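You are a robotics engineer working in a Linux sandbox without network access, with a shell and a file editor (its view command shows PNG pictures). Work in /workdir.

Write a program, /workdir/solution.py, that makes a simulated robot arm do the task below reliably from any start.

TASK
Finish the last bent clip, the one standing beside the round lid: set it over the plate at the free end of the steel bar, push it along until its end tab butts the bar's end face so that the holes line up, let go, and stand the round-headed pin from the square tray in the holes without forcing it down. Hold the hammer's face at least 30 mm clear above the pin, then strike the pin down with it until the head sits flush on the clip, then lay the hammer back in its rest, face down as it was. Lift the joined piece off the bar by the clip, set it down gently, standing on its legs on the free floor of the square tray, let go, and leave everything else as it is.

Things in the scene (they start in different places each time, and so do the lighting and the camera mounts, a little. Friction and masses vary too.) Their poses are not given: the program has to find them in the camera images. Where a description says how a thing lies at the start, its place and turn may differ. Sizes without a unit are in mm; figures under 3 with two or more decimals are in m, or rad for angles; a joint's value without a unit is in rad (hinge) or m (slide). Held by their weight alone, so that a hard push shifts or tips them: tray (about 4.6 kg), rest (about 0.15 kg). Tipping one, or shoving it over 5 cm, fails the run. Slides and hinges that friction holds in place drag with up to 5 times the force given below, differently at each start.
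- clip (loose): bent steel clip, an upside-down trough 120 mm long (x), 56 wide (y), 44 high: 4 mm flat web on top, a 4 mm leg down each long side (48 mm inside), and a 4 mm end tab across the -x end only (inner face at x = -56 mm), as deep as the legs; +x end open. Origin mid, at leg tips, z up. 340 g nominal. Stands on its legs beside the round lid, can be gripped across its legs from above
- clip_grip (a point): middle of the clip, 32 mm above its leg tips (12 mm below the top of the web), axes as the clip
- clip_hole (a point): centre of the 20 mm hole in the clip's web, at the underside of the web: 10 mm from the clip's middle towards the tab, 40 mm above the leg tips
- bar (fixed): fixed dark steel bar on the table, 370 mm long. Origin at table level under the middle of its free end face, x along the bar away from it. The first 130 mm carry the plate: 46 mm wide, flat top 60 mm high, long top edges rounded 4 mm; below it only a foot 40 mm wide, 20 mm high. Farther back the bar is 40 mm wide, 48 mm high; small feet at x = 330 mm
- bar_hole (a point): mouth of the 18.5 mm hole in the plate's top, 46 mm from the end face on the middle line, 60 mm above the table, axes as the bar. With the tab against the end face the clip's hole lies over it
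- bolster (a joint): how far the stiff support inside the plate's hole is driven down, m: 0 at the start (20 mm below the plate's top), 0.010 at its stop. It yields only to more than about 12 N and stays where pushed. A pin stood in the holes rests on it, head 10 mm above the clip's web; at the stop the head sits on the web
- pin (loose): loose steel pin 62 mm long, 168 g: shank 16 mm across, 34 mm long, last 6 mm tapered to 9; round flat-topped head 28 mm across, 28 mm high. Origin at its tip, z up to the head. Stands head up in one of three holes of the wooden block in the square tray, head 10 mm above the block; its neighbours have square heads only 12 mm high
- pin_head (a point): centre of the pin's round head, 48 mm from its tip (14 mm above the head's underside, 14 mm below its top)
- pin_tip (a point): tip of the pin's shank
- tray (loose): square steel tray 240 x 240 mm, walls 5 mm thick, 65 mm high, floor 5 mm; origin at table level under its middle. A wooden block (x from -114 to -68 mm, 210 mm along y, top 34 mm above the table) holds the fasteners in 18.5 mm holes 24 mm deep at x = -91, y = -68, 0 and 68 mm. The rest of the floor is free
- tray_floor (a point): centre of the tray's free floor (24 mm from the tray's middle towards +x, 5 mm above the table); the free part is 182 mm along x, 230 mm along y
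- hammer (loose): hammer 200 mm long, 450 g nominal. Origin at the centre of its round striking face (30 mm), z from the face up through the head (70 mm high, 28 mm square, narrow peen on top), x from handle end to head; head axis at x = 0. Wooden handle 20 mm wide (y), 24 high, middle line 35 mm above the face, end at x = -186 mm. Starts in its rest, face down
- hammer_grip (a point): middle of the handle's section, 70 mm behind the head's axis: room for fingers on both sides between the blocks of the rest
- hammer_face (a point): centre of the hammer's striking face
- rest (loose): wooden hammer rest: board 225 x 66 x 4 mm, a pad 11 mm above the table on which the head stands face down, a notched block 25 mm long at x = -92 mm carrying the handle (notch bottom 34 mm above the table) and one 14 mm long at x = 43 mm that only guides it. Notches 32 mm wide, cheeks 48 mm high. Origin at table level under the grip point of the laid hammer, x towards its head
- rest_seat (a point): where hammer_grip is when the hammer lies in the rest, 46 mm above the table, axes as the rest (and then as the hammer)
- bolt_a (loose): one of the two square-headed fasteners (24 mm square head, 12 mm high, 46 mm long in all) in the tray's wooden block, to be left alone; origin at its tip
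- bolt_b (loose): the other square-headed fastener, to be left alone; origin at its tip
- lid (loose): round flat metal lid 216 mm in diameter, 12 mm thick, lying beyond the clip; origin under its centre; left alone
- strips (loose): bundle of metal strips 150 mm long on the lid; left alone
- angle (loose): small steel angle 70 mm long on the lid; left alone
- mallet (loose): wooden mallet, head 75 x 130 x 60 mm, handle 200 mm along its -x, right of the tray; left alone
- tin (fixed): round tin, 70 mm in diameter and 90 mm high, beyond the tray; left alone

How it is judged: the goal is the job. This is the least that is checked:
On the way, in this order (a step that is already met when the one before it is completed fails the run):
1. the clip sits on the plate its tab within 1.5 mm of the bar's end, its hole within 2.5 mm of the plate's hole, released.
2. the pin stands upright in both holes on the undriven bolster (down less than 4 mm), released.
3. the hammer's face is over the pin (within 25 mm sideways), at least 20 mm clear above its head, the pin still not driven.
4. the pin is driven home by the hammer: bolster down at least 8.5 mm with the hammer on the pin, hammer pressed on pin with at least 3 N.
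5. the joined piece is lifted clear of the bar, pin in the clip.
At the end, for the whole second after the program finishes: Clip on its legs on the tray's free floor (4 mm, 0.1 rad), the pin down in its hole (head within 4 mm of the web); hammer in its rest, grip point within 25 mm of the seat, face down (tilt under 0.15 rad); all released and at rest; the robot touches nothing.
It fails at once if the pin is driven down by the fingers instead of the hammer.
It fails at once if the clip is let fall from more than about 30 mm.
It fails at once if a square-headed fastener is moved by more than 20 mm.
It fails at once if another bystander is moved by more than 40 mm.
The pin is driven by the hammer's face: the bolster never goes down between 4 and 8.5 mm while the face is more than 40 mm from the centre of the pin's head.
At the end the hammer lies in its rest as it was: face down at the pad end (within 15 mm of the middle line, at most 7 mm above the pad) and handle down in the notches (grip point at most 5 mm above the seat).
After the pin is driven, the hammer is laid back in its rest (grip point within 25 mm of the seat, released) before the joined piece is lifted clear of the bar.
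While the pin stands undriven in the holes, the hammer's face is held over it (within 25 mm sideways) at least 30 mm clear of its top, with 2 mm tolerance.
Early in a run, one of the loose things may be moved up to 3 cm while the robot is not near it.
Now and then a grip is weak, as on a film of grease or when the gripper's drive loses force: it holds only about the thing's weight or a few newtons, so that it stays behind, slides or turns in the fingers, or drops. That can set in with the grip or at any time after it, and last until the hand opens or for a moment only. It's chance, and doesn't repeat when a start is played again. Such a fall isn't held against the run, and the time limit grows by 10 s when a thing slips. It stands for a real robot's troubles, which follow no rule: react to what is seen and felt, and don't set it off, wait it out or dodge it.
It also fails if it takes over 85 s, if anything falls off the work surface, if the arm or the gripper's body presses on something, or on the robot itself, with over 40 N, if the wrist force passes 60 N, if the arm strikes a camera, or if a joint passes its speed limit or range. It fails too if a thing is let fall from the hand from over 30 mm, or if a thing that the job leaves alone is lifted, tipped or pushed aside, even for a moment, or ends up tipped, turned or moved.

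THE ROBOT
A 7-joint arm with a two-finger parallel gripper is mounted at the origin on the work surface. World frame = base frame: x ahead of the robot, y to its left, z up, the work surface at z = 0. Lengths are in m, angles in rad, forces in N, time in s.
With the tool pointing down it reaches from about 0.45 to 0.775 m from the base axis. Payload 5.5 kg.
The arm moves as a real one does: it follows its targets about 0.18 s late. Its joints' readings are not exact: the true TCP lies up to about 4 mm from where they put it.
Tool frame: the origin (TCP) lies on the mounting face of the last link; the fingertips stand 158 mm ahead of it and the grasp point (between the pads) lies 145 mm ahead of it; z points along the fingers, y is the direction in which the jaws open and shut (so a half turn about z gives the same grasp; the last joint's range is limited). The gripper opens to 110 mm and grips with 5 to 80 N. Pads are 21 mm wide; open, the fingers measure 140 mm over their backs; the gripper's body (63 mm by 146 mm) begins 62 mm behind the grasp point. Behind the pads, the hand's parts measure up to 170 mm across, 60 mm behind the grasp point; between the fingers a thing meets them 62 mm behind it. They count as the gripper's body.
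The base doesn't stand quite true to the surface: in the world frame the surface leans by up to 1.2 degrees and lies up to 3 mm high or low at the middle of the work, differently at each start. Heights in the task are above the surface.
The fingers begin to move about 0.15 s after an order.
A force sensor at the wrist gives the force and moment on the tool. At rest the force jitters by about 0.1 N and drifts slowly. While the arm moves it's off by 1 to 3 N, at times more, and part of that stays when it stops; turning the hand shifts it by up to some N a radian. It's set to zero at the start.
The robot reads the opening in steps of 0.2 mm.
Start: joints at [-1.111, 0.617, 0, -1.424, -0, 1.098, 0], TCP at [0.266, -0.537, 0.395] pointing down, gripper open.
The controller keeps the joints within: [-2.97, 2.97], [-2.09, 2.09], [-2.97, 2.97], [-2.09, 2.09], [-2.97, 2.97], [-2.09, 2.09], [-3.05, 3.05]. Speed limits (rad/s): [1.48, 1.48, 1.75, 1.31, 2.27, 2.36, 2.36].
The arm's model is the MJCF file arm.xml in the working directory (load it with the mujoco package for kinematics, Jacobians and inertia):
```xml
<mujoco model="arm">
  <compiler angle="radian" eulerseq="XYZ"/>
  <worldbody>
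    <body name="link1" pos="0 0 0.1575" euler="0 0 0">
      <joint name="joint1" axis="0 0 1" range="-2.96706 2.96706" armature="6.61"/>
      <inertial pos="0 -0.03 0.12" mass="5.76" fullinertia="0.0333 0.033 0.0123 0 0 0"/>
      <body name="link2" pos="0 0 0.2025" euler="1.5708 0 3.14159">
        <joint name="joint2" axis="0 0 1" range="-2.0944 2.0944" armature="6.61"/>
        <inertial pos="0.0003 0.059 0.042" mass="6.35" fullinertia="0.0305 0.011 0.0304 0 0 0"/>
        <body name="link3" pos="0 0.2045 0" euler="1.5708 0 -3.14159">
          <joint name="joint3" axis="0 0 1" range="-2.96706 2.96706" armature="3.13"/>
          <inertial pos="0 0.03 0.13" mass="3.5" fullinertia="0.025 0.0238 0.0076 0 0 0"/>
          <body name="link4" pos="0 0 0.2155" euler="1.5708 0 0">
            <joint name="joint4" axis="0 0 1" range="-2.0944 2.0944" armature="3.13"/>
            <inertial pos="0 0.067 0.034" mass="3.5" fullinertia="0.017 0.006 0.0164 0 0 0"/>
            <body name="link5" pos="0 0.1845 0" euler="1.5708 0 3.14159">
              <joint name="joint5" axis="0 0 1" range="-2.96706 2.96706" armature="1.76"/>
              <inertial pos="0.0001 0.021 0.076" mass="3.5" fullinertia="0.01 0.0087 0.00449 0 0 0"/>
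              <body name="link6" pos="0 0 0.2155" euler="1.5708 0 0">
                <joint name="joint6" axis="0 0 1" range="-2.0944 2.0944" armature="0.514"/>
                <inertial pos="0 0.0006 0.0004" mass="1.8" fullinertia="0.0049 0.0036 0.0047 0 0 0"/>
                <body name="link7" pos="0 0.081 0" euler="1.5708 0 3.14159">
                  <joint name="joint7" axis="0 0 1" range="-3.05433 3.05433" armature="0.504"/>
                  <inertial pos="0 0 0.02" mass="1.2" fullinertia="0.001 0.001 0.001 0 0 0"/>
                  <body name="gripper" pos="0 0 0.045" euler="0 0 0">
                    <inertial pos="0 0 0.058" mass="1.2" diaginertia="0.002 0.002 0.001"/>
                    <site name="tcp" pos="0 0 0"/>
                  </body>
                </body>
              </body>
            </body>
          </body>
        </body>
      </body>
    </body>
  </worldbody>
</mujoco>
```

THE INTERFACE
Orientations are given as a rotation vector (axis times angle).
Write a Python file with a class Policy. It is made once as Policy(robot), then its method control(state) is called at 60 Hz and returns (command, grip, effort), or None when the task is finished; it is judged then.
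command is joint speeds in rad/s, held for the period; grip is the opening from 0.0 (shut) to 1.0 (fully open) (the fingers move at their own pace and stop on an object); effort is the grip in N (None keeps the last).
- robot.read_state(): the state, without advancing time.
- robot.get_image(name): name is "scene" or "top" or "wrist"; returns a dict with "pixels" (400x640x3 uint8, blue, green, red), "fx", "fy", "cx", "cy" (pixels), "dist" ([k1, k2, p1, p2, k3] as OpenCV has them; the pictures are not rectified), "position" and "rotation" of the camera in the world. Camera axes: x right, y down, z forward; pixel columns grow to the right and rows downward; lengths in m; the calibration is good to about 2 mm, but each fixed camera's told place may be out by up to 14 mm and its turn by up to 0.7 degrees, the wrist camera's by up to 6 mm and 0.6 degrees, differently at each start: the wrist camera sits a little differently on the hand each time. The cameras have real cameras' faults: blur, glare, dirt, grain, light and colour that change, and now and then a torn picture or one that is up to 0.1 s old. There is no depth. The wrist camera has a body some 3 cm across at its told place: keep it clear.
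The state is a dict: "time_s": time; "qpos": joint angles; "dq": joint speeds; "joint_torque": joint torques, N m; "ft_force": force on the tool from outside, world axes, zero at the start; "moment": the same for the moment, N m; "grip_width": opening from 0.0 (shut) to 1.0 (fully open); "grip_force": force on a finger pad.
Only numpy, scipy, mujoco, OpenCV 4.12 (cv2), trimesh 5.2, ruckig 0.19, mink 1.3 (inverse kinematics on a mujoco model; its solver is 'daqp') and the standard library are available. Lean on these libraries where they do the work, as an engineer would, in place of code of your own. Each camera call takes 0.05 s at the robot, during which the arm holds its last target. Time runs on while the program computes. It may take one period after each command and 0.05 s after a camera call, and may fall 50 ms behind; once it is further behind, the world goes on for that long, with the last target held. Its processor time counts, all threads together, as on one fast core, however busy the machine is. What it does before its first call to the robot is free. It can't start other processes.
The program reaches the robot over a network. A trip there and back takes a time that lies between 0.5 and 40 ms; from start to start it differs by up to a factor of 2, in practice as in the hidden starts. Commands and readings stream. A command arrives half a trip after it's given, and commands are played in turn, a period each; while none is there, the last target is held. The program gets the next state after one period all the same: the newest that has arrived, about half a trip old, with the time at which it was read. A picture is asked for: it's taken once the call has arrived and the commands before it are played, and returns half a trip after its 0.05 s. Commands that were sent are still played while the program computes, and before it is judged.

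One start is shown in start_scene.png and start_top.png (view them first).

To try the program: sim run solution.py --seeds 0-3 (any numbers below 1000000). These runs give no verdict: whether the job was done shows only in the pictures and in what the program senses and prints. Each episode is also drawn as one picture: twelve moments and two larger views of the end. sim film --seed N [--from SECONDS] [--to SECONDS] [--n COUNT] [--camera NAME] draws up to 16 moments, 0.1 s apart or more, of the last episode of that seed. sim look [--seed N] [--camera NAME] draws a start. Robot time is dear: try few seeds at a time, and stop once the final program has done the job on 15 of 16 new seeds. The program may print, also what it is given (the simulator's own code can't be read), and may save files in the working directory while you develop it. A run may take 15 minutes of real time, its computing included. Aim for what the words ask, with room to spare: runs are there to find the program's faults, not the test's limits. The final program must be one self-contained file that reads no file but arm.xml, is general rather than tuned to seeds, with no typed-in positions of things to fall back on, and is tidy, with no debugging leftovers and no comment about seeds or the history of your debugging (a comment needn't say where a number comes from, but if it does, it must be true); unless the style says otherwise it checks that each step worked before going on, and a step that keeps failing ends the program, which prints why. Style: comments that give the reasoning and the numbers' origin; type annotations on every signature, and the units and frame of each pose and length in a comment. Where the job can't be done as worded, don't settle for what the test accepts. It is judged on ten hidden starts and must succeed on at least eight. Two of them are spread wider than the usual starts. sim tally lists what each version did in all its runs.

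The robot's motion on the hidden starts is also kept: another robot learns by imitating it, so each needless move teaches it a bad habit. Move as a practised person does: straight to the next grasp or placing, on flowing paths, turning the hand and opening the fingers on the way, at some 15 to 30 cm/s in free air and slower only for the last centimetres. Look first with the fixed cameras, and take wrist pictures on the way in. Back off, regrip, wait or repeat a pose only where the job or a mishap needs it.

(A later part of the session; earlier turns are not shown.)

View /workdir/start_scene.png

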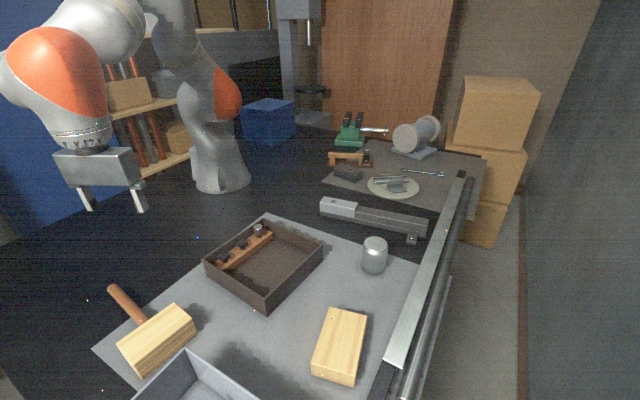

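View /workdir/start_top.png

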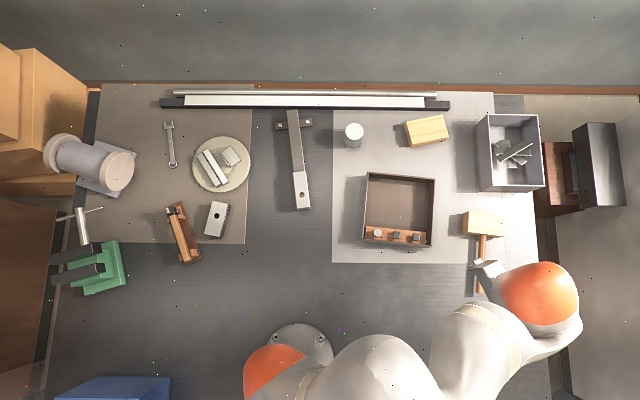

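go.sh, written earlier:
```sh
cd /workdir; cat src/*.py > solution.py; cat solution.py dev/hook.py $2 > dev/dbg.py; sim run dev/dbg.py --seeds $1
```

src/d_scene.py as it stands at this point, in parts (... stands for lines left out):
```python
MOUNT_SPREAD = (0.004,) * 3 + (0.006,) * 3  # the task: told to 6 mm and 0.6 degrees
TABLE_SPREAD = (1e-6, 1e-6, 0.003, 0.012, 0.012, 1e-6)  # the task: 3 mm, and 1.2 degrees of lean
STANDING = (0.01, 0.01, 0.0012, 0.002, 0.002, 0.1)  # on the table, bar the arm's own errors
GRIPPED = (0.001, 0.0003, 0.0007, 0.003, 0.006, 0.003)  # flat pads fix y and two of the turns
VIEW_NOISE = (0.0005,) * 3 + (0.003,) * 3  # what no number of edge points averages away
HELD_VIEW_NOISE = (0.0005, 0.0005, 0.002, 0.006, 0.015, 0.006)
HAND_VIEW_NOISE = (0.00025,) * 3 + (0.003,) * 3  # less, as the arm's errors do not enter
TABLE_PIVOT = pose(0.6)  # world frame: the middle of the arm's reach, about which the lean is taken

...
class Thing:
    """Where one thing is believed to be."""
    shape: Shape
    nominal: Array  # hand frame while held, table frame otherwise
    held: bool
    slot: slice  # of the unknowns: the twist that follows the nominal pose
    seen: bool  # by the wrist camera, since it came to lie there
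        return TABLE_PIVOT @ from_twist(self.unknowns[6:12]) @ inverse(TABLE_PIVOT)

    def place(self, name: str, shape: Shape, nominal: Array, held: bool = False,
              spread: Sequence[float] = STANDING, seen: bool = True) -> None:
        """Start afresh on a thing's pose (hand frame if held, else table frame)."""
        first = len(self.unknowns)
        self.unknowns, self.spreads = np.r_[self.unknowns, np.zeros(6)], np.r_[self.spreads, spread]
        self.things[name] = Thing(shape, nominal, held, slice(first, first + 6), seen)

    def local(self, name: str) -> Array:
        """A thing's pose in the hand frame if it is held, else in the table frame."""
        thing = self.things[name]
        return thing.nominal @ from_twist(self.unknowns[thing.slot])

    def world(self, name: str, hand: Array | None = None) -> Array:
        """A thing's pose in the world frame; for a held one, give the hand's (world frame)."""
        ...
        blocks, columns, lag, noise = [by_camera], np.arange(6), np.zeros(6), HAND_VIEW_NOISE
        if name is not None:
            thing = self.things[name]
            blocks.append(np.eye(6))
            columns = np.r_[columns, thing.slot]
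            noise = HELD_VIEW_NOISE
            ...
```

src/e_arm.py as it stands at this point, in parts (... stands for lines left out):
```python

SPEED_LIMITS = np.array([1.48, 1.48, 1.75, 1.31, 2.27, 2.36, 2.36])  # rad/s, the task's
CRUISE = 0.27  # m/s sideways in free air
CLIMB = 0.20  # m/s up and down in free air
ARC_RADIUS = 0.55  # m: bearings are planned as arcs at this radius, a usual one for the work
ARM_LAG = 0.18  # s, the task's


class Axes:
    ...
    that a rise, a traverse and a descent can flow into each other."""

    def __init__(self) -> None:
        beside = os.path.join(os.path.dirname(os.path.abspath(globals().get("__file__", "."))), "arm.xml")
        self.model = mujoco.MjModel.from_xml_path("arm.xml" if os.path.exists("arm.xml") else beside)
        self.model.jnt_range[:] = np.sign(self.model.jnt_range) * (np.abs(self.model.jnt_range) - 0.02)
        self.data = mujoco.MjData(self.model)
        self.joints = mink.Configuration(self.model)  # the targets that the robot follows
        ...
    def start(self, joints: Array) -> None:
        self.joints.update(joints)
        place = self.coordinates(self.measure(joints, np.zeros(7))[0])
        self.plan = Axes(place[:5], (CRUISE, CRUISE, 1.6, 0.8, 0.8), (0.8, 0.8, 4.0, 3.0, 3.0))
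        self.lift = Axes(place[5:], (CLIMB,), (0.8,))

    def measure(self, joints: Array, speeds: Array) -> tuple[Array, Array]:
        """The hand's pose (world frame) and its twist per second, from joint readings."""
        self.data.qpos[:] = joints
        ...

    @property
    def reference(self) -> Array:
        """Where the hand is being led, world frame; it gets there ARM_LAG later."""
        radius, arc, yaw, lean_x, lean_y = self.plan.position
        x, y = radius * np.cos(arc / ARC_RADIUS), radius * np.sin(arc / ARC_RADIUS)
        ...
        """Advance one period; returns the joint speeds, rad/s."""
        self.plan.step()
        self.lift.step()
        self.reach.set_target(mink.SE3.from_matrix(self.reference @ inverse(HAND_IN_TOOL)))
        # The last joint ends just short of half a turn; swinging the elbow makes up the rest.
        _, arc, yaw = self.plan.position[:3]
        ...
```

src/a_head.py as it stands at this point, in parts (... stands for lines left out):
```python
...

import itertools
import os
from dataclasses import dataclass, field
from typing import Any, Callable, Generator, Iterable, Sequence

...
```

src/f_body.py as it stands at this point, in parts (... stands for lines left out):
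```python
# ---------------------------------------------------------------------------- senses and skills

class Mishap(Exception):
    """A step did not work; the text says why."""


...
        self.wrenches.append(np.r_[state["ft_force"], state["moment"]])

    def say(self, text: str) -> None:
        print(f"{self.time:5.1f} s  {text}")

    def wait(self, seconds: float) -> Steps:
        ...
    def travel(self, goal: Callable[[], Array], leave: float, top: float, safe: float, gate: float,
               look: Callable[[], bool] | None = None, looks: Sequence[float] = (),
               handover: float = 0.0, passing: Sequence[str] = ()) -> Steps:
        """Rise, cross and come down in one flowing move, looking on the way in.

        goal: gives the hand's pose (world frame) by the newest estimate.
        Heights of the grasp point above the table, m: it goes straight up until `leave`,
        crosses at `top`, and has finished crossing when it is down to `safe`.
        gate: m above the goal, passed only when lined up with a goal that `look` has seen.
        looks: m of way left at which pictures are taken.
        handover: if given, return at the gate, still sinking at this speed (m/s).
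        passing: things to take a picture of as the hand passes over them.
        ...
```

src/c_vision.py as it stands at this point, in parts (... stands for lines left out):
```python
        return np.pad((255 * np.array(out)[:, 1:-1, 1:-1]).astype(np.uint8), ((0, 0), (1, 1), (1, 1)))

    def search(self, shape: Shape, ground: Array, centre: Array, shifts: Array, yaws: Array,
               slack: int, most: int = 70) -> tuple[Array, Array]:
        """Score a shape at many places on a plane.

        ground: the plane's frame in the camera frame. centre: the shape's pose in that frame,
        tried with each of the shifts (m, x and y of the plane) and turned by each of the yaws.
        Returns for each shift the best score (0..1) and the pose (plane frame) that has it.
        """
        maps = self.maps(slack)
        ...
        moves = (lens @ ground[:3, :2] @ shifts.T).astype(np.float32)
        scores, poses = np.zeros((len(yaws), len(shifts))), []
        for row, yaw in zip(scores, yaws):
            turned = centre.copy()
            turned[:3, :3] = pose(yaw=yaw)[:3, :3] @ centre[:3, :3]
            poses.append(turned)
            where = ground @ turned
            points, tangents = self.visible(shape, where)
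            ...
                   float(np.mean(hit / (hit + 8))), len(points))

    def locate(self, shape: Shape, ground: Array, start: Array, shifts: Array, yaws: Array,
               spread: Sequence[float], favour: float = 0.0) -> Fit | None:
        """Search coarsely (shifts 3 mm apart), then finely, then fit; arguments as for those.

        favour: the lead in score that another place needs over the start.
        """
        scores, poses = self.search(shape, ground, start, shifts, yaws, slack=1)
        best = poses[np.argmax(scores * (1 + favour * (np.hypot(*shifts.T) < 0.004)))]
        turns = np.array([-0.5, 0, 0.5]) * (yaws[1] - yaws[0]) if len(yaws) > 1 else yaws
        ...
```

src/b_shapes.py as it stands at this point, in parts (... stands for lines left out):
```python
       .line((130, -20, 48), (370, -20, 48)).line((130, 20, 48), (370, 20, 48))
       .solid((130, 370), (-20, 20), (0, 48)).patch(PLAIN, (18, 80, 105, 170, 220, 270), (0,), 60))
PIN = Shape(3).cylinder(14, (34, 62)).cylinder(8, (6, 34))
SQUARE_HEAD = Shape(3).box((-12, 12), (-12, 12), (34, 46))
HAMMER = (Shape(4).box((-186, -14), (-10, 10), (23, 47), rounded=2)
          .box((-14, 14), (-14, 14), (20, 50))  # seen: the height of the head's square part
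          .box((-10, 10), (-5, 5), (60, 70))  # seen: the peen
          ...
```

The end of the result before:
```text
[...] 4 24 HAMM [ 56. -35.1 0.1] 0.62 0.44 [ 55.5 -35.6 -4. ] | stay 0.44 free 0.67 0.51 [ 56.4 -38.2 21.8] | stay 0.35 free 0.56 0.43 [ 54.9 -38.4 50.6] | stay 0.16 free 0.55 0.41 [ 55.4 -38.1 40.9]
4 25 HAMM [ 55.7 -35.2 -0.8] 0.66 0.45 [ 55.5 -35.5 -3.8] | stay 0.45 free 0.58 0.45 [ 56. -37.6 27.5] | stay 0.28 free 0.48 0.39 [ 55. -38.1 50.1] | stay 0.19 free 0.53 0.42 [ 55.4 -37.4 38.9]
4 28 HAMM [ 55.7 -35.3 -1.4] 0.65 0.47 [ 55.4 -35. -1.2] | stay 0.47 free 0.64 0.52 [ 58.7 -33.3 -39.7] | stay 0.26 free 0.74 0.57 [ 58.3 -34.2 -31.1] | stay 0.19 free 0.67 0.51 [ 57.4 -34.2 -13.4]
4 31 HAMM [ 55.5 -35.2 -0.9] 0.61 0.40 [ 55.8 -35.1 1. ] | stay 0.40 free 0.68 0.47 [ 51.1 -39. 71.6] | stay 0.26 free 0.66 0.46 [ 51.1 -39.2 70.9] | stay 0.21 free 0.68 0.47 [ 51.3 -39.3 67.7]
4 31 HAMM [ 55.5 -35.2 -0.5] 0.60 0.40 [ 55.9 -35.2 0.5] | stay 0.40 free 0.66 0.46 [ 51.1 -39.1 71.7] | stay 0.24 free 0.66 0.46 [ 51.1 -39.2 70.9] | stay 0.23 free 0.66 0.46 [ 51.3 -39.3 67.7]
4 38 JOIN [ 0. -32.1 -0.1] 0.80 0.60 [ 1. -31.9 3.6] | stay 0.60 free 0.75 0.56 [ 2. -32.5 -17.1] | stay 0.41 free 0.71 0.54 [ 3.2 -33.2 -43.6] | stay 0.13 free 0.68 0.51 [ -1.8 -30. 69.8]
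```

```bash
cd /workdir; python - <<'E'
s=open('src/d_scene.py').read()
s=s.replace('''GRIPPED = (0.001, 0.0003, 0.0007, 0.003, 0.006, 0.003)  # flat pads fix y and two of the turns
''','''GRIPPED = (0.001, 0.0003, 0.0007, 0.003, 0.006, 0.003)  # flat pads fix y and two of the turns
SLID = (0.003, 0.0003, 0.003, 0.003, 0.03, 0.003)  # in the fingers, after it has moved there
''')
s=s.replace('''HELD_VIEW_NOISE = (0.0005, 0.0005, 0.002, 0.006, 0.015, 0.006)
''','''HELD_VIEW_NOISE = (0.0005, 0.0005, 0.002, 0.006, 0.015, 0.006)  # half hidden: depth is vague
''').replace("HAND_VIEW_NOISE = (0.00025,) * 3 + (0.003,) * 3  # less, as the arm's errors do not enter","HAND_VIEW_NOISE = (0.0003,) * 3 + (0.003,) * 3  # the pads: the arm's errors do not enter")
s=s.replace('''    nominal: Array  # hand frame while held, table frame otherwise
''','''    nominal: Array  # hand frame while held; otherwise table frame, and upright
    lying: Array  # the thing's pose in that upright frame; no turn unless it has fallen over
''')
s=s.replace('''              spread: Sequence[float] = STANDING, seen: bool = True) -> None:''','''              spread: Sequence[float] = STANDING, seen: bool = True, lying: Array = np.eye(4)) -> None:''')
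s=s.replace("Thing(shape, nominal, held,","Thing(shape, nominal, lying, held,")
s=s.replace("from_twist(self.unknowns[thing.slot])\n","from_twist(self.unknowns[thing.slot]) @ thing.lying\n")
s=s.replace("blocks.append(np.eye(6))","blocks.append(adjoint(inverse(thing.lying)))")
open('src/d_scene.py','w').write(s)
s=open('src/e_arm.py').read()
s=s.replace("CLIMB = 0.20  # m/s up and down in free air\n","CLIMB = 0.20  # m/s upwards\nSINK = 0.16  # m/s downwards, while pictures are taken\n")
s=s.replace("(CRUISE, CRUISE, 1.6,","(CRUISE, CRUISE, 1.7,")
s=s.replace('''        self.lift = Axes(place[5:], (CLIMB,), (0.8,))
''','''        self.lift = Axes(place[5:], (CLIMB,), (0.8,))
        self.lead = 0.0  # s by which the height is sent ahead, to make up for the arm's lag
''')
s=s.replace('''        self.reach.set_target(mink.SE3.from_matrix(self.reference @ inverse(HAND_IN_TOOL)))''','''        target = pose(z=self.lead * self.lift.velocity[0]) @ self.reference @ inverse(HAND_IN_TOOL)
        self.reach.set_target(mink.SE3.from_matrix(target))''')
s=s.replace('''        beside = os.path.join(os.path.dirname(os.path.abspath(globals().get("__file__", "."))), "arm.xml")
        self.model = mujoco.MjModel.from_xml_path("arm.xml" if os.path.exists("arm.xml") else beside)
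''','''        self.model = mujoco.MjModel.from_xml_path("arm.xml")
''')
s=s.replace("ARM_LAG = 0.18  # s, the task's\n","").replace("it gets there ARM_LAG later","it gets there some 0.18 s later")
open('src/e_arm.py','w').write(s)
s=open('src/a_head.py').read()
s=s.replace("import os\n","").replace("dataclass, field","dataclass")
open('src/a_head.py','w').write(s)
E
cat > src/f_body.py <<'E'

# ---------------------------------------------------------------------------- senses

class Mishap(Exception):
    """A step did not work; the text says why."""


PAD_PLANE = from_twist([0, 0, 0, np.pi / 2, 0, 0])  # hand frame: its x-y plane lies between the pads
SEEN = 0.45  # the least share of a thing's visible edges that must be found


def centred(held: Array) -> Array:
    """A pose in the hand frame, squared up and centred as two flat pads do it."""
    return from_twist([held[0, 3], 0, held[2, 3], 0, np.arctan2(held[0, 2], held[2, 2]), 0])


def upright(frame: Array, height: float) -> Array:
    """The upright pose with the same x, y and yaw, at a height (m); table frame."""
    return pose(frame[0, 3], frame[1, 3], height, yaw_of(frame))


class Senses:
    """What the robot reads, feels and sees."""

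    def __init__(self, robot: Any) -> None:
        self.robot, self.arm = robot, Arm()
        self.held: str | None = None
        self.slid = False  # the held thing may have moved in the fingers since it was last seen
        self.forces: list[Array] = []  # N, world axes, one per period
        self.zero = np.zeros(3)

    def sense(self, state: dict[str, Any]) -> None:
        self.time = state["time_s"]
        self.hand, self.velocity = self.arm.measure(state["qpos"], state["dq"])  # world frame
        self.width, self.squeeze = state["grip_width"] * FULL_OPENING, state["grip_force"]  # m, N
        self.forces.append(np.array(state["ft_force"]))

    def say(self, text: str) -> None:
        print(f"{self.time:5.1f} s  {text}")

    def tare(self) -> None:
        """The sensor's offset wanders with the hand's motion, so it is taken just before a touch."""
        self.zero = np.mean(self.forces[-8:], axis=0)

    def load(self) -> Array:
        """The force on the hand since the last tare; N, world axes."""
        return np.mean(self.forces[-2:], axis=0) - self.zero

    def height(self, frame: Array) -> float:
        """How high a pose (world frame) lies above the table, m."""
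        return float((inverse(self.scene.table) @ frame)[2, 3])

    def survey(self) -> None:
        """Find the pads with the wrist camera, and every thing roughly with the top camera."""
        wrist = Picture(self.robot.get_image("wrist"), 2)
        self.scene = scene = Scene(inverse(self.hand) @ wrist.told)
        self.calibrated = False
        self.see_fingers(wrist, self.hand)
        top = Picture(self.robot.get_image("top"), 1)
        for name, shape in (("tray", TRAY), ("bar", BAR), ("rest", LAID_HAMMER), ("clip", CLIP)):
            score, where = find_anywhere(top, shape, inverse(top.told), np.eye(4), self.occupied)
            if score < 0.3:
                raise Mishap(f"the top camera does not find the {name}")
            scene.place(name, REST if name == "rest" else shape, where, seen=False)
        # Of the three heads the pin's, bare steel and the highest, is the brightest from above.
        glints = []
        for slot in PIN_SLOTS:
            head = apply(inverse(top.told) @ scene.local("tray") @ slot, [0, 0, 0.055])
            u, v = np.round(top.project(head)).astype(int)
            glints.append(top.smooth[v - 1:v + 2, u - 1:u + 2].mean())
        self.pin_slot = PIN_SLOTS[int(np.argmax(glints))]  # tray frame
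        scene.place("pin", PIN, scene.local("tray") @ self.pin_slot, seen=False)
        scene.place("hammer", HAMMER, scene.local("rest") @ HAMMER_IN_REST, seen=False)

    def occupied(self, places: Array) -> Array:
        """Which places (m, table x and y) lie in the tray or on the bar, once those are found."""
        taken = np.zeros(len(places), bool)
        for name, middle, half in (("tray", (0, 0), (0.12, 0.12)), ("bar", (0.185, 0), (0.185, 0.03))):
            if name in self.scene.things:
                local = apply(inverse(self.scene.local(name)), np.c_[places, np.zeros(len(places))])
                taken |= (np.abs(local[:, :2] - middle) < half).all(1)
        return taken

    def see_fingers(self, picture: Picture, hand: Array) -> None:
        """Refine the camera's mount against the pads; hand: world frame."""
        shape, start = hand_shape(self.width), inverse(self.scene.mount)
        if not self.calibrated:
            tries = [picture.search(shape, start, pose(z=z), grid(0.009, 0.0007), np.zeros(1), 0, 200)
                     for z in np.linspace(-0.008, 0.008, 9)]
            scores, poses = max(tries, key=lambda result: result[0].max())
            start = start @ poses[scores.argmax()]
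        fit = picture.fit(shape, start, (0.002,) * 3 + (0.006,) * 3, (6, 4, 2.5, 2))
        if fit and fit.support > 0.6:
            self.calibrated = True
            self.scene.add(None, fit, hand, self.velocity)
            self.scene.solve()

    def see_held(self, picture: Picture, hand: Array) -> bool:
        """Measure how the held thing sits. Flat pads only let it slide and turn in their plane.

        The pose it had when gripped is better known than one picture of it can tell, so it is
        given up only if another fits clearly better.
        """
        scene = self.scene
        shape, before, view = scene.things[self.held].shape, scene.local(self.held), inverse(scene.mount)
        fit = picture.fit(shape, view @ before, (0.001, 0.0006, 0.001, 0.005, 0.01, 0.005), (4, 2.5, 2))
        merit = fit.merit if fit else 0.0
        doubtful = self.slid or merit < 0.3
        # It turns about the pads, so the search does too; the hammer can swing head down.
        pivot = inverse(PAD_PLANE) @ before
        turns = np.radians(np.arange(-21, 70, 3) if doubtful else [-6, -3, 0, 3, 6])
        shifts = grid(0.021, 0.003) + [0, -0.009] if doubtful else grid(0.009, 0.003) + [0, -0.006]
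        other = picture.locate(shape, view @ PAD_PLANE, pivot, shifts, -turns,
                               (0.002, 0.0006, 0.002, 0.005, 0.02, 0.005), about_origin=True)
        if other and other.support > SEEN and other.merit > merit + (0.03 if self.slid else 0.11):
            fit = other
            scene.place(self.held, shape, centred(scene.mount @ fit.pose), True, SLID)
            x, _, z, _, turn, _ = to_twist(scene.local(self.held)) - to_twist(before)
            self.say(f"the {self.held} has moved in the fingers: {np.hypot(x, z) / MM:.0f} mm, {turn:.2f} rad")
        if not fit or fit.support < SEEN:
            return False
        self.slid = False
        scene.add(self.held, fit, hand, self.velocity)
        return True

    def see_thing(self, picture: Picture, name: str, hand: Array, reach: float) -> bool:
        """Fit a thing that lies within `reach` m of where it is believed to; hand: world frame."""
        scene, thing = self.scene, self.scene.things[name]
        ground, before = inverse(hand @ scene.mount) @ scene.table, scene.local(name)
        if len(picture.visible(thing.shape, ground @ before)[0]) < 25:
            return False
        # Steps of yaw that move the rim by 3 mm; none for the pin while it stands.
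        yaws = np.arange(-5, 6) * 0.003 / min(thing.shape.radius(), 0.17)
        if name == "pin" and before[2, 2] > 0.9:
            yaws = np.zeros(1)
        elif thing.seen:
            yaws = yaws[3:-3]
        elif name == "clip":  # only its hole tells its ends apart, which is best seen from near
            yaws = np.r_[yaws, yaws + np.pi]
        fit = picture.locate(thing.shape, ground, before, grid(reach, 0.003), yaws,
                             (0.004, 0.004, 0.006, 0.012, 0.012, 0.03), 0.15 * thing.seen)
        if not fit or fit.support < SEEN or fit.count < 25:
            return False
        found = inverse(ground) @ fit.pose
        if not thing.seen or np.linalg.norm(found[:2, 3] - before[:2, 3]) > 0.008:
            scene.place(name, thing.shape, upright(found @ inverse(thing.lying), thing.nominal[2, 3]),
                        lying=thing.lying)
        scene.add(name, fit, hand, self.velocity)
        return True

    def find_contents(self, picture: Picture, holder: str, hand: Array) -> None:
        """Having seen the tray or the rest, expect the pin or hammer in it; hand: world frame."""
        scene = self.scene
        if holder == "rest" and not scene.things["hammer"].seen:
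            scene.place("hammer", HAMMER, scene.local("rest") @ HAMMER_IN_REST, seen=False)
        if holder == "tray" and not scene.things["pin"].seen:
            # A round head, 72 mm up, must show; the top camera's choice stands unless beaten.
            tray = inverse(hand @ scene.mount) @ scene.world("tray")
            scores = [picture.search(PIN_TOP, tray, slot, grid(0.006, 0.001), np.zeros(1), 0)[0].max()
                      + 0.25 * (slot is self.pin_slot) for slot in PIN_SLOTS]
            if len(picture.visible(PIN_TOP, tray @ self.pin_slot)[0]) > 20:
                self.pin_slot = PIN_SLOTS[int(np.argmax(scores))]
            scene.place("pin", PIN, scene.local("tray") @ self.pin_slot, seen=False)

    def wrist_picture(self) -> tuple[Picture, Array]:
        """A wrist picture that knows the fingers are in the way, and the hand's pose (world frame)."""
        picture = Picture(self.robot.get_image("wrist"), 2)
        picture.blockers = [(hand_shape(self.width), inverse(self.scene.mount))]
        return picture, picture.told @ inverse(self.scene.told_mount)

    def look(self, *names: str, reach: float = 0.012) -> bool:
        """Take a wrist picture and learn about the held thing and the named ones from it.

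        reach: m by which the first named may be off; each further one lies in the one before.
        Returns whether the last named (or else the held thing) was seen.
        """
        scene = self.scene
        picture, hand = self.wrist_picture()
        seen = False
        if self.held:
            seen = self.see_held(picture, hand)
            picture.blockers.append((scene.things[self.held].shape, inverse(scene.mount) @ scene.local(self.held)))
        elif self.width > 0.065 and abs(self.width - self.opening) < MM:  # narrower pads are seen edge on
            blockers, picture.blockers = picture.blockers, []
            self.see_fingers(picture, hand)
            picture.blockers = blockers
        for name in names:
            seen = self.see_thing(picture, name, hand, reach)
            if seen:
                self.find_contents(picture, name, hand)
                reach = min(reach, 0.012)
        scene.solve()
        return seen


# ---------------------------------------------------------------------------- skills

TOUCH = 0.008  # m/s at contact: the arm is stiff, and goes on for some 0.05 s after it is stopped


@dataclass(frozen=True)
class Grip:
    """How a thing is held."""
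    width: float  # m between the pads
    opening: float  # m on the way in and out
    effort: float  # N while it is carried
    gentle: float  # N while it is set down, when giving in the fingers limits the contact force


@dataclass(frozen=True)
class Route:
    """A way from one place to the next; heights are the grasp point's above the table, m."""
    top: float  # the height of the crossing
    safe: float  # the crossing ends before the hand is lower than this
    gate: float  # m above the goal; passed only when lined up with a goal that has been seen
    looks: tuple[float, ...]  # m of way left at which wrist pictures are taken


class Skills(Senses):
    """Moves and grips. Methods of type Steps take robot time."""

    def __init__(self, robot: Any) -> None:
        super().__init__(robot)
        self.opening, self.effort = FULL_OPENING, 20.0  # m, N: the orders to the fingers
        self.efforts: list[float] = []  # N, one per period of the present grip
        self.weak_for = 0.0  # s for which the pads have pressed less than ordered

    def wait(self, seconds: float) -> Steps:
        for _ in range(round(seconds / DT)):
            yield

    def check_grip(self) -> None:
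        """Once a period: is the thing still there, and do the pads press as ordered?"""
        if not self.held:
            return
        if self.width < self.grip.width - 0.005:
            raise Mishap(f"the {self.held} has slipped out of the fingers")
        self.efforts.append(self.effort)
        # An order takes up to 0.3 s to show. A sound grip reads true to 1 %.
        if self.squeeze < 0.93 * min(self.efforts[-24:]) and len(self.efforts) > 4:
            if not self.weak_for:
                self.say(f"the grip on the {self.held} is weak ({self.squeeze:.0f} N)")
            self.weak_for, self.slid, self.effort = self.weak_for + DT, True, 80.0
        else:
            self.weak_for = 0.0

    def rise(self, clear: float, check: Callable[[], None] | None = None) -> Steps:
        """Go straight up, and return, still rising, when the way sideways is free.

        clear: the grasp point's height above the table for that, m.
        check: looks at the step just done, once the hand is 12 mm up; raises if it is wrong.
        """
        arm, start = self.arm, self.hand[2, 3]
        arm.plan.aim(arm.plan.position)
        if check or self.height(arm.reference) < clear:
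            arm.lift.aim([max(arm.lift.position[0] - self.height(arm.reference) + clear + 0.03, start + 0.04)])
        while check or self.height(arm.reference) < clear:
            yield
            self.check_grip()
            if check and self.held and self.weak_for:
                raise Mishap(f"the grip is too weak to lift the {self.held}")
            if check and self.hand[2, 3] > start + 0.012:
                check, _ = None, check()

    def travel(self, goal: Callable[[], Array], route: Route, look: Callable[[], bool],
               handover: float = 0.0, passing: Sequence[str] = ()) -> Steps:
        """Rise, cross and come down in one flowing move, looking on the way in.

        goal: gives the hand's pose (world frame) by the newest estimate.
        look: takes a picture, and tells whether the goal was seen in it.
        handover: if given, return at the gate, still sinking at this speed (m/s).
        passing: things to take a picture of as the hand passes over them.
        """
        arm, looks, passing = self.arm, list(route.looks), list(passing)
        sinking, sightings, tries, yaw = False, 0, 0, None
        while True:
            self.check_grip()
            target = goal()
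            place = arm.coordinates(target, yaw)
            yaw, height = place[2], arm.lift.position[0]
            table = height - self.height(arm.reference)  # world z of the surface below the hand
            arm.plan.aim(place[:5])
            to_go, above = arm.plan.time_left(), height - place[5] - route.gate  # s, m
            sinking = sinking or to_go < max(height - table - route.safe, 0) / SINK + 0.15
            if not sinking:
                arm.lift.aim([max(table + route.top, height)])
            elif sightings and not self.slid and to_go <= max(above, 0) / SINK + 0.03:
                # Easing off with the way left, the hand meets the last centimetres slowly.
                left = above if handover else height - place[5]
                arm.lift.aim(place[5:], min(SINK, (handover or 0.05) + 3 * abs(left)))
                if left < 0.004 if handover else np.linalg.norm((self.hand - target)[:3, 3]) < 0.003:
                    return
            else:
                arm.lift.aim([place[5] + route.gate], SINK)
            if sinking and np.linalg.norm(self.forces[-1]) > 25:
                raise Mishap("something is in the way")
            way = (np.linalg.norm((self.hand - target)[:2, 3])
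                   + (self.hand[2, 3] if sinking else table + route.top) - place[5])
            waiting = sinking and (self.slid or not sightings) and abs(above) < 0.003 and to_go < DT
            if looks and way < looks[0] or waiting:
                looks, tries = looks[1:], tries + waiting
                sightings += look()
                if tries > 3:
                    raise Mishap("the wrist camera does not find what it looks for")
                if waiting and not sightings:  # glare and blur pass
                    yield from self.wait(0.15)
            elif passing and arm.coordinates(self.hand)[1] > arm.coordinates(self.scene.world(passing[0]))[1]:
                self.look(passing.pop(0), reach=0.05)
            yield

    def feel(self, direction: Array, expected: float, beyond: float, speed: float, force: float,
             margin: float = 0.002) -> Steps:
        """Move along a direction (world frame), giving way sideways, until something pushes back.

        expected: m from the reference to where contact should come; beyond: m to go past that.
        speed: m/s at most, down to TOUCH from `margin` m before. force: N that count as contact.
        Returns by how many m the hand stopped short of the expected place.
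        """
        start = self.arm.reference[:3, 3]
        while True:
            self.check_grip()
            load = self.load()
            against = -load @ direction
            left = expected - (self.arm.reference[:3, 3] - start) @ direction
            if against > force or left < -beyond:
                stop, lag = self.arm.reference, (self.arm.reference - self.hand)[:3, 3] @ direction
                stop[:3, 3] -= direction * lag
                self.arm.halt(stop)
                return left + lag
            # 2 N of the side force may be the sensor's; 0.2 mm/s per N is stable on steel.
            side = load + against * direction
            give = 0.0002 * unit(side) * max(np.linalg.norm(side) - 2.0, 0)
            self.arm.glide(direction * np.clip(TOUCH + 3.5 * (left - margin), TOUCH, speed) + give)
            yield

    def lower(self, goal: Array, force: float, speed: float = 0.05) -> Steps:
        """Lower the held thing, gently gripped, to a hand pose (world frame) until it is borne.

        Returns by how many m it stopped short. Speed in m/s, force in N, as for feel.
        """
        unsure = len(set(self.efforts)) > 1  # it has slipped, so its height is less well known
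        if not self.weak_for:
            self.effort = self.grip.gentle
        self.tare()
        up = self.scene.table[:3, 2]
        return (yield from self.feel(-up, (self.arm.reference - goal)[:3, 3] @ up, 0.008, speed, force,
                                     0.007 if unsure else 0.0015))

    def grasp(self, name: str, grip: Grip) -> Steps:
        self.opening, self.effort = 0.0, grip.effort
        for _ in range(round(0.8 / DT)):
            yield
            if self.squeeze > 0.9 * grip.effort:
                break
        if abs(self.width - grip.width) > 0.003:
            raise Mishap(f"the fingers closed to {self.width / MM:.0f} mm, which is not the {name}")
        if self.squeeze < 0.9 * grip.effort:
            raise Mishap(f"the grip on the {name} is weak ({self.squeeze:.0f} N)")
        scene = self.scene
        self.source = scene.things[name]  # where it lay
        scene.place(name, self.source.shape, centred(inverse(self.hand) @ scene.world(name)), True, GRIPPED)
        self.held, self.grip, self.efforts, self.weak_for, self.slid = name, grip, [], 0.0, False

    def lift(self, clear: float) -> Steps:
        """Lift the gripped thing to `clear` (as for rise), and see that it comes along."""
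        def check() -> None:
            gripped = self.scene.things[self.held]
            self.look()
            if self.scene.things[self.held] is not gripped:
                raise Mishap(f"the {self.held} stays behind")
        yield from self.rise(clear, check)

    def release(self, height: float) -> Steps:
        """Let go of a thing whose origin is now `height` m above the table.

        Returns as soon as the pads are off it.
        """
        name, self.held, self.slid, self.opening = self.held, None, False, self.grip.opening
        where = inverse(self.scene.table) @ self.scene.world(name, self.hand)
        self.scene.place(name, self.scene.things[name].shape, upright(where, height))
        for _ in range(round(1.0 / DT)):
            yield
            if self.width > self.grip.width + 0.002:
                return

E
python - <<'E'
s=open('/workdir/src/c_vision.py').read()
s=s.replace("slack: int, most: int = 70) ->","slack: int, most: int = 70, about_origin: bool = False) ->")
s=s.replace("and turned by each of the yaws.\n","and turned by each of the yaws,\n        about its own origin or else the plane's.\n")
s=s.replace('''            turned = centre.copy()
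            turned[:3, :3] = pose(yaw=yaw)[:3, :3] @ centre[:3, :3]
''','''            turned = pose(yaw=yaw) @ centre
            if not about_origin:
                turned[:3, 3] = centre[:3, 3]
''')
s=s.replace("favour: float = 0.0) ->","favour: float = 0.0, about_origin: bool = False) ->").replace("shifts, yaws, slack=1)","shifts, yaws, 1, about_origin=about_origin)")
open('/workdir/src/c_vision.py','w').write(s)
s=open('/workdir/src/b_shapes.py').read()
s=s.replace("SQUARE_HEAD = Shape(3).box((-12, 12), (-12, 12), (34, 46))\n","PIN_TOP = Shape(3).circle((0, 0, 62), 14).solid((-9, 9), (-9, 9), (34, 62))\n")
open('/workdir/src/b_shapes.py','w').write(s)
E
cat > src/g_job.py <<'E'

# ---------------------------------------------------------------------------- the job

# The openings leave 8 to 15 mm on each side; the pin's keeps the fingers' backs off the tray's
# wall, 47 mm from it. The hammer needs all the grip there is against turning under the blow.
CLIP_GRIP = Grip(width=0.056, opening=0.073, effort=25, gentle=9)
PIN_GRIP = Grip(width=0.028, opening=0.045, effort=15, gentle=5)
HAMMER_GRIP = Grip(width=0.020, opening=0.050, effort=80, gentle=35)
JOINED_GRIP = Grip(width=0.056, opening=0.073, effort=30, gentle=12)
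HAND_ON_CLIP = pose(z=0.029)  # clip frame: level with its centre of mass
HAND_ON_PIN = pose(z=0.046)  # pin frame: the pads cover the head, the tips 9 mm above the block
HAND_ON_HAMMER = pose(-0.056, 0, 0.035)  # hammer frame: near the head, 11 mm from the guide block
POISE = 0.045  # m from the hammer's face to the pin before the blow; the task asks for 30 mm


class Policy(Skills):
    """The job, step by step. Each step starts from wherever things are, so it can be repeated."""

    def __init__(self, robot: Any) -> None:
        super().__init__(robot)
        self.steps: Steps | None = None
        self.driven = False

    def control(self, state: dict[str, Any]) -> tuple[Array, float, float] | None:
        self.sense(state)
        if self.steps is None:
            self.arm.start(state["qpos"])
            self.steps = self.job()
        try:
            next(self.steps)
        except StopIteration:
            return None
        return self.arm.step(), self.opening / FULL_OPENING, self.effort

    def job(self) -> Steps:
        self.survey()
        for step, name in ((self.seat_clip, "clip"), (self.stand_pin, "pin"), (self.drive_pin, "hammer"),
                           (self.deliver, "clip")):
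            for attempt in range(4):
                try:
                    if attempt:
                        yield from self.recover(name)
                    yield from step()
                    break
                except Mishap as why:
                    self.say(str(why))
            else:
                self.say(f"giving up: the step with the {name} keeps failing")
                self.arm.halt(self.hand)
                return
        self.say("done")

    def bring(self, where: Callable[[], Array]) -> Callable[[], Array]:
        """The hand's goal that puts the held thing at a pose; both world frame."""
        return lambda: where() @ inverse(self.scene.local(self.held))

    def offset(self, name: str, holder: str, seat: Array) -> Array:
        """The twist from a seat (holder's frame) to where a thing is seen to lie."""
        return to_twist(inverse(self.scene.world(holder) @ seat) @ self.scene.world(name))

    def confirm(self, name: str, holder: str, seat: Array, slack: float) -> Callable[[], None]:
        """A check that a released thing shows within `slack` m sideways of its seat (holder's frame)."""
        def check() -> None:
            if not any(self.look(name) for _ in range(3)):
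                raise Mishap(f"the {name} does not show where it was put")
            off = np.linalg.norm(self.offset(name, holder, seat)[:2])
            if off > slack:
                raise Mishap(f"the {name} lies {off / MM:.1f} mm off its place")
            self.say(f"{name} on the {holder}, {off / MM:.1f} mm off")
        return check

    def seat_clip(self) -> Steps:
        scene = self.scene
        if not self.held:
            self.opening = CLIP_GRIP.opening
            # Pictures of the tray and the bar on the way there tell the table's lean.
            yield from self.travel(lambda: scene.world("clip") @ HAND_ON_CLIP,
                                   Route(top=0.16, safe=0.11, gate=0.038, looks=(0.15, 0.095)),
                                   lambda: self.look("clip", reach=0.055),
                                   passing=[name for name in ("tray", "bar") if not scene.things[name].seen])
            yield from self.grasp("clip", CLIP_GRIP)
            yield from self.lift(clear=0.085)
        # It comes down with its tab 10 mm short of the bar's end, and is then pushed home.
        gap = 0.010
        goal = self.bring(lambda: scene.world("bar") @ CLIP_ON_BAR @ pose(-gap))
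        yield from self.travel(goal, Route(top=0.125, safe=0.112, gate=0.048, looks=(0.14, 0.07)),
                               lambda: self.look("bar", reach=0.012 if scene.things["bar"].seen else 0.04),
                               handover=0.04)
        short = yield from self.lower(goal(), force=6)
        if short > 0.012:
            raise Mishap(f"the clip stops {short / MM:.0f} mm above its seat")
        self.effort = CLIP_GRIP.effort
        self.arm.aim(pose(z=0.0004) @ self.arm.reference)  # just off the plate, so that it does not drag
        yield from self.wait(0.1)
        short2 = yield from self.feel(scene.world("bar")[:3, 0], gap, 0.008, speed=0.03, force=7)
        self.say(f"clip {short / MM:.1f} {short2 / MM:.1f}")
        yield from self.release(CLIP_ON_BAR[2, 3])
        yield from self.rise(0.085, self.confirm("clip", "bar", CLIP_ON_BAR, 0.0025))

    def stand_pin(self) -> Steps:
        scene = self.scene
        if not self.held:
            self.opening = PIN_GRIP.opening

            def at_pin() -> Array:  # the jaws open along the block, where there is room
                return scene.table @ pose(*scene.local("pin")[:3, 3], yaw_of(scene.local("tray"))) @ HAND_ON_PIN
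            yield from self.travel(at_pin, Route(top=0.15, safe=0.105, gate=0.036, looks=(0.13, 0.075)),
                                   lambda: self.look("tray", "pin", reach=0.05))
            yield from self.grasp("pin", PIN_GRIP)
            yield from self.lift(clear=0.10)
        goal = self.bring(lambda: scene.world("bar") @ PIN_ON_BOLSTER)
        yield from self.travel(goal, Route(top=0.135, safe=0.125, gate=0.031, looks=(0.11, 0.055)),
                               lambda: self.look("clip"), handover=0.035)
        short = yield from self.lower(goal(), force=3, speed=0.04)  # the bolster yields at 12 N
        self.say(f"pin {short / MM:.1f}")
        if short > 0.008:
            raise Mishap(f"the pin stops {short / MM:.0f} mm above the bolster")
        yield from self.release(PIN_ON_BOLSTER[2, 3])
        yield from self.rise(0.122, self.confirm("pin", "bar", PIN_ON_BOLSTER, 0.005))

    def drive_pin(self) -> Steps:
        scene = self.scene
        if not self.held:
            self.opening = HAMMER_GRIP.opening
            yield from self.travel(lambda: scene.world("hammer") @ HAND_ON_HAMMER,
                                   Route(top=0.17, safe=0.115, gate=0.04, looks=(0.14, 0.09)),
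                                   lambda: self.look("rest", "hammer", reach=0.055))
            yield from self.grasp("hammer", HAMMER_GRIP)
            yield from self.lift(clear=0.07)
        if not self.driven:
            yield from self.strike()
        goal = self.bring(lambda: scene.world("rest") @ HAMMER_IN_REST)
        yield from self.travel(goal, Route(top=0.155, safe=0.10, gate=0.022, looks=(0.13, 0.06)),
                               lambda: self.look("rest") or not self.slid, handover=0.04)
        short = yield from self.lower(goal(), force=4)
        self.say(f"hammer {short / MM:.1f}")
        if short > 0.012:
            raise Mishap(f"the hammer stops {short / MM:.0f} mm above its seat")
        yield from self.release(HAMMER_IN_REST[2, 3])
        yield from self.rise(0.10, self.confirm("hammer", "rest", HAMMER_IN_REST, 0.012))

    def strike(self) -> Steps:
        """Poise the hammer over the pin, and drive the pin home with one blow."""
        scene, arm = self.scene, self.arm
        stroke = 0.010  # m, the bolster's
        on_pin = self.bring(lambda: scene.world("bar") @ PIN_ON_BOLSTER @ pose(z=0.062))
        yield from self.travel(lambda: pose(z=POISE) @ on_pin(),
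                               Route(top=0.182, safe=0.175, gate=0.0, looks=(0.03,)), self.look)
        yield from self.wait(0.25)
        self.tare()
        # The blow ends 1 mm past the stop, which the hammer's give in the fingers takes up.
        # Sent 0.07 s ahead, the lagging arm still has speed when the face meets the pin.
        up = scene.table[:3, 2]
        end = arm.coordinates(pose(*-(stroke + 0.001) * up) @ on_pin(), arm.plan.position[2])
        arm.plan.aim(end[:5])
        arm.lift.aim(end[5:], 0.30, vigour=3.0)
        arm.lead = 0.07
        while arm.lift.time_left() > DT or self.hand[2, 3] > end[5] + 0.002 and self.load() @ up < 22:
            self.check_grip()
            yield
        arm.lead = 0.0
        # The bolster gives at 12 N, so twice that shows that the head is down on the web.
        short = yield from self.feel(-up, 0.0, 0.006, TOUCH, force=22)
        force = self.load() @ up
        self.look()
        left = (inverse(on_pin()) @ self.hand)[2, 3] + stroke
        self.say(f"struck: {force:.0f} N, face {left / MM:.1f} mm from flush, {short / MM:.1f}")
        if force < 18 or left > 0.004:
            raise Mishap("the pin is not home")
        self.driven = True
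        yield from self.rise(0.14)

    def deliver(self) -> Steps:
        scene = self.scene
        scene.things["clip"].shape = JOINED
        if not self.held:
            self.opening = JOINED_GRIP.opening
            yield from self.travel(lambda: scene.world("clip") @ HAND_ON_CLIP,
                                   Route(top=0.15, safe=0.125, gate=0.062, looks=(0.13, 0.085)),
                                   lambda: self.look("clip"))
            yield from self.grasp("clip", JOINED_GRIP)
            yield from self.lift(clear=0.10)
        goal = self.bring(lambda: scene.world("tray") @ CLIP_IN_TRAY)
        # The floor has 30 mm to spare all round, and the tray was seen when the pin was fetched.
        yield from self.travel(goal, Route(top=0.125, safe=0.11, gate=0.018, looks=(0.08,)), self.look, handover=0.04)
        short = yield from self.lower(goal(), force=5)
        self.say(f"joined {short / MM:.1f}")
        if short > 0.015:
            raise Mishap(f"the joined piece stops {short / MM:.0f} mm above the floor")
        yield from self.release(CLIP_IN_TRAY[2, 3])
        yield from self.rise(0.075, self.confirm("clip", "tray", CLIP_IN_TRAY, 0.03))
        yield from self.wait(0.5)

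    def recover(self, name: str) -> Steps:
        scene, arm = self.scene, self.arm
        arm.lead = 0.0
        arm.plan.run(np.zeros(5))
        arm.lift.run([0.0])
        if self.held:
            there = self.hand if False else scene.table @ self.source.nominal
            near = np.linalg.norm((self.hand - there)[:2, 3]) < 0.07 and self.height(self.hand) < 0.095
            if self.width > self.grip.width - 0.005 and not near:
                yield from self.rise(0.13)
                return
            arm.halt(self.hand)
            self.held, self.slid = None, False
            scene.things[name] = self.source
        self.opening = self.grip.opening
        yield from self.wait(0.35)
        for _ in range(2):
            if self.look(name, reach=0.03):
                return
        yield from self.rise(0.17)
        yield from self.wait(1.0)
        self.look(name, reach=0.1)
        self.robot.get_image("top")
        raise StopIteration
E
time bash dev/go.sh 6-9
```

```text
seed 6: stopped at 0.13 s: the program stopped with an error, or used up its computing time (0.13 s)
  peaks (forces smoothed over 0.04 s; joint_speed as a share of its limit): {'wrist_N': 0.02, 'joint_speed': 0.0}
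  printed:
    Traceback (most recent call last):
      File "/workdir/dev/dbg.py", line 1396, in control
        s.log.append(dict(t=s.time,hand=s.hand,ref=s.arm.reference,w=s.wrenches[-1],width=s.width,sq=s.squeeze,cpu=_tm.process_time()-t,held=s.held,q=st['qpos'],v=s.velocity,open=s.opening))
                                                                     ^^^^^^^^^^
    AttributeError: 'Policy' object has no attribute 'wrenches'
seed 7: stopped at 0.12 s: the program stopped with an error, or used up its computing time (0.12 s)
  peaks (forces smoothed over 0.04 s; joint_speed as a share of its limit): {'wrist_N': 0.02, 'joint_speed': 0.0}
  printed:
    Traceback (most recent call last):
      File "/workdir/dev/dbg.py", line 1396, in control
        s.log.append(dict(t=s.time,hand=s.hand,ref=s.arm.reference,w=s.wrenches[-1],width=s.width,sq=s.squeeze,cpu=_tm.process_time()-t,held=s.held,q=st['qpos'],v=s.velocity,open=s.opening))
                                                                     ^^^^^^^^^^
    AttributeError: 'Policy' object has no attribute 'wrenches'
seed 8: stopped at 0.13 s: the program stopped with an error, or used up its computing time (0.13 s)
  peaks (forces smoothed over 0.04 s; joint_speed as a share of its limit): {'wrist_N': 0.04, 'joint_speed': 0.0}
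  printed:
    Traceback (most recent call last):
      File "/workdir/dev/dbg.py", line 1396, in control
        s.log.append(dict(t=s.time,hand=s.hand,ref=s.arm.reference,w=s.wrenches[-1],width=s.width,sq=s.squeeze,cpu=_tm.process_time()-t,held=s.held,q=st['qpos'],v=s.velocity,open=s.opening))
                                                                     ^^^^^^^^^^
    AttributeError: 'Policy' object has no attribute 'wrenches'
seed 9: stopped at 0.13 s: the program stopped with an error, or used up its computing time (0.13 s)
  peaks (forces smoothed over 0.04 s; joint_speed as a share of its limit): {'wrist_N': 0.04, 'joint_speed': 0.0}
  printed:
    Traceback (most recent call last):
      File "/workdir/dev/dbg.py", line 1396, in control
        s.log.append(dict(t=s.time,hand=s.hand,ref=s.arm.reference,w=s.wrenches[-1],width=s.width,sq=s.squeeze,cpu=_tm.process_time()-t,held=s.held,q=st['qpos'],v=s.velocity,open=s.opening))
                                                                     ^^^^^^^^^^
    AttributeError: 'Policy' object has no attribute 'wrenches'
4 run

real	0m3.953s
user	0m0.028s
sys	0m0.009s
```

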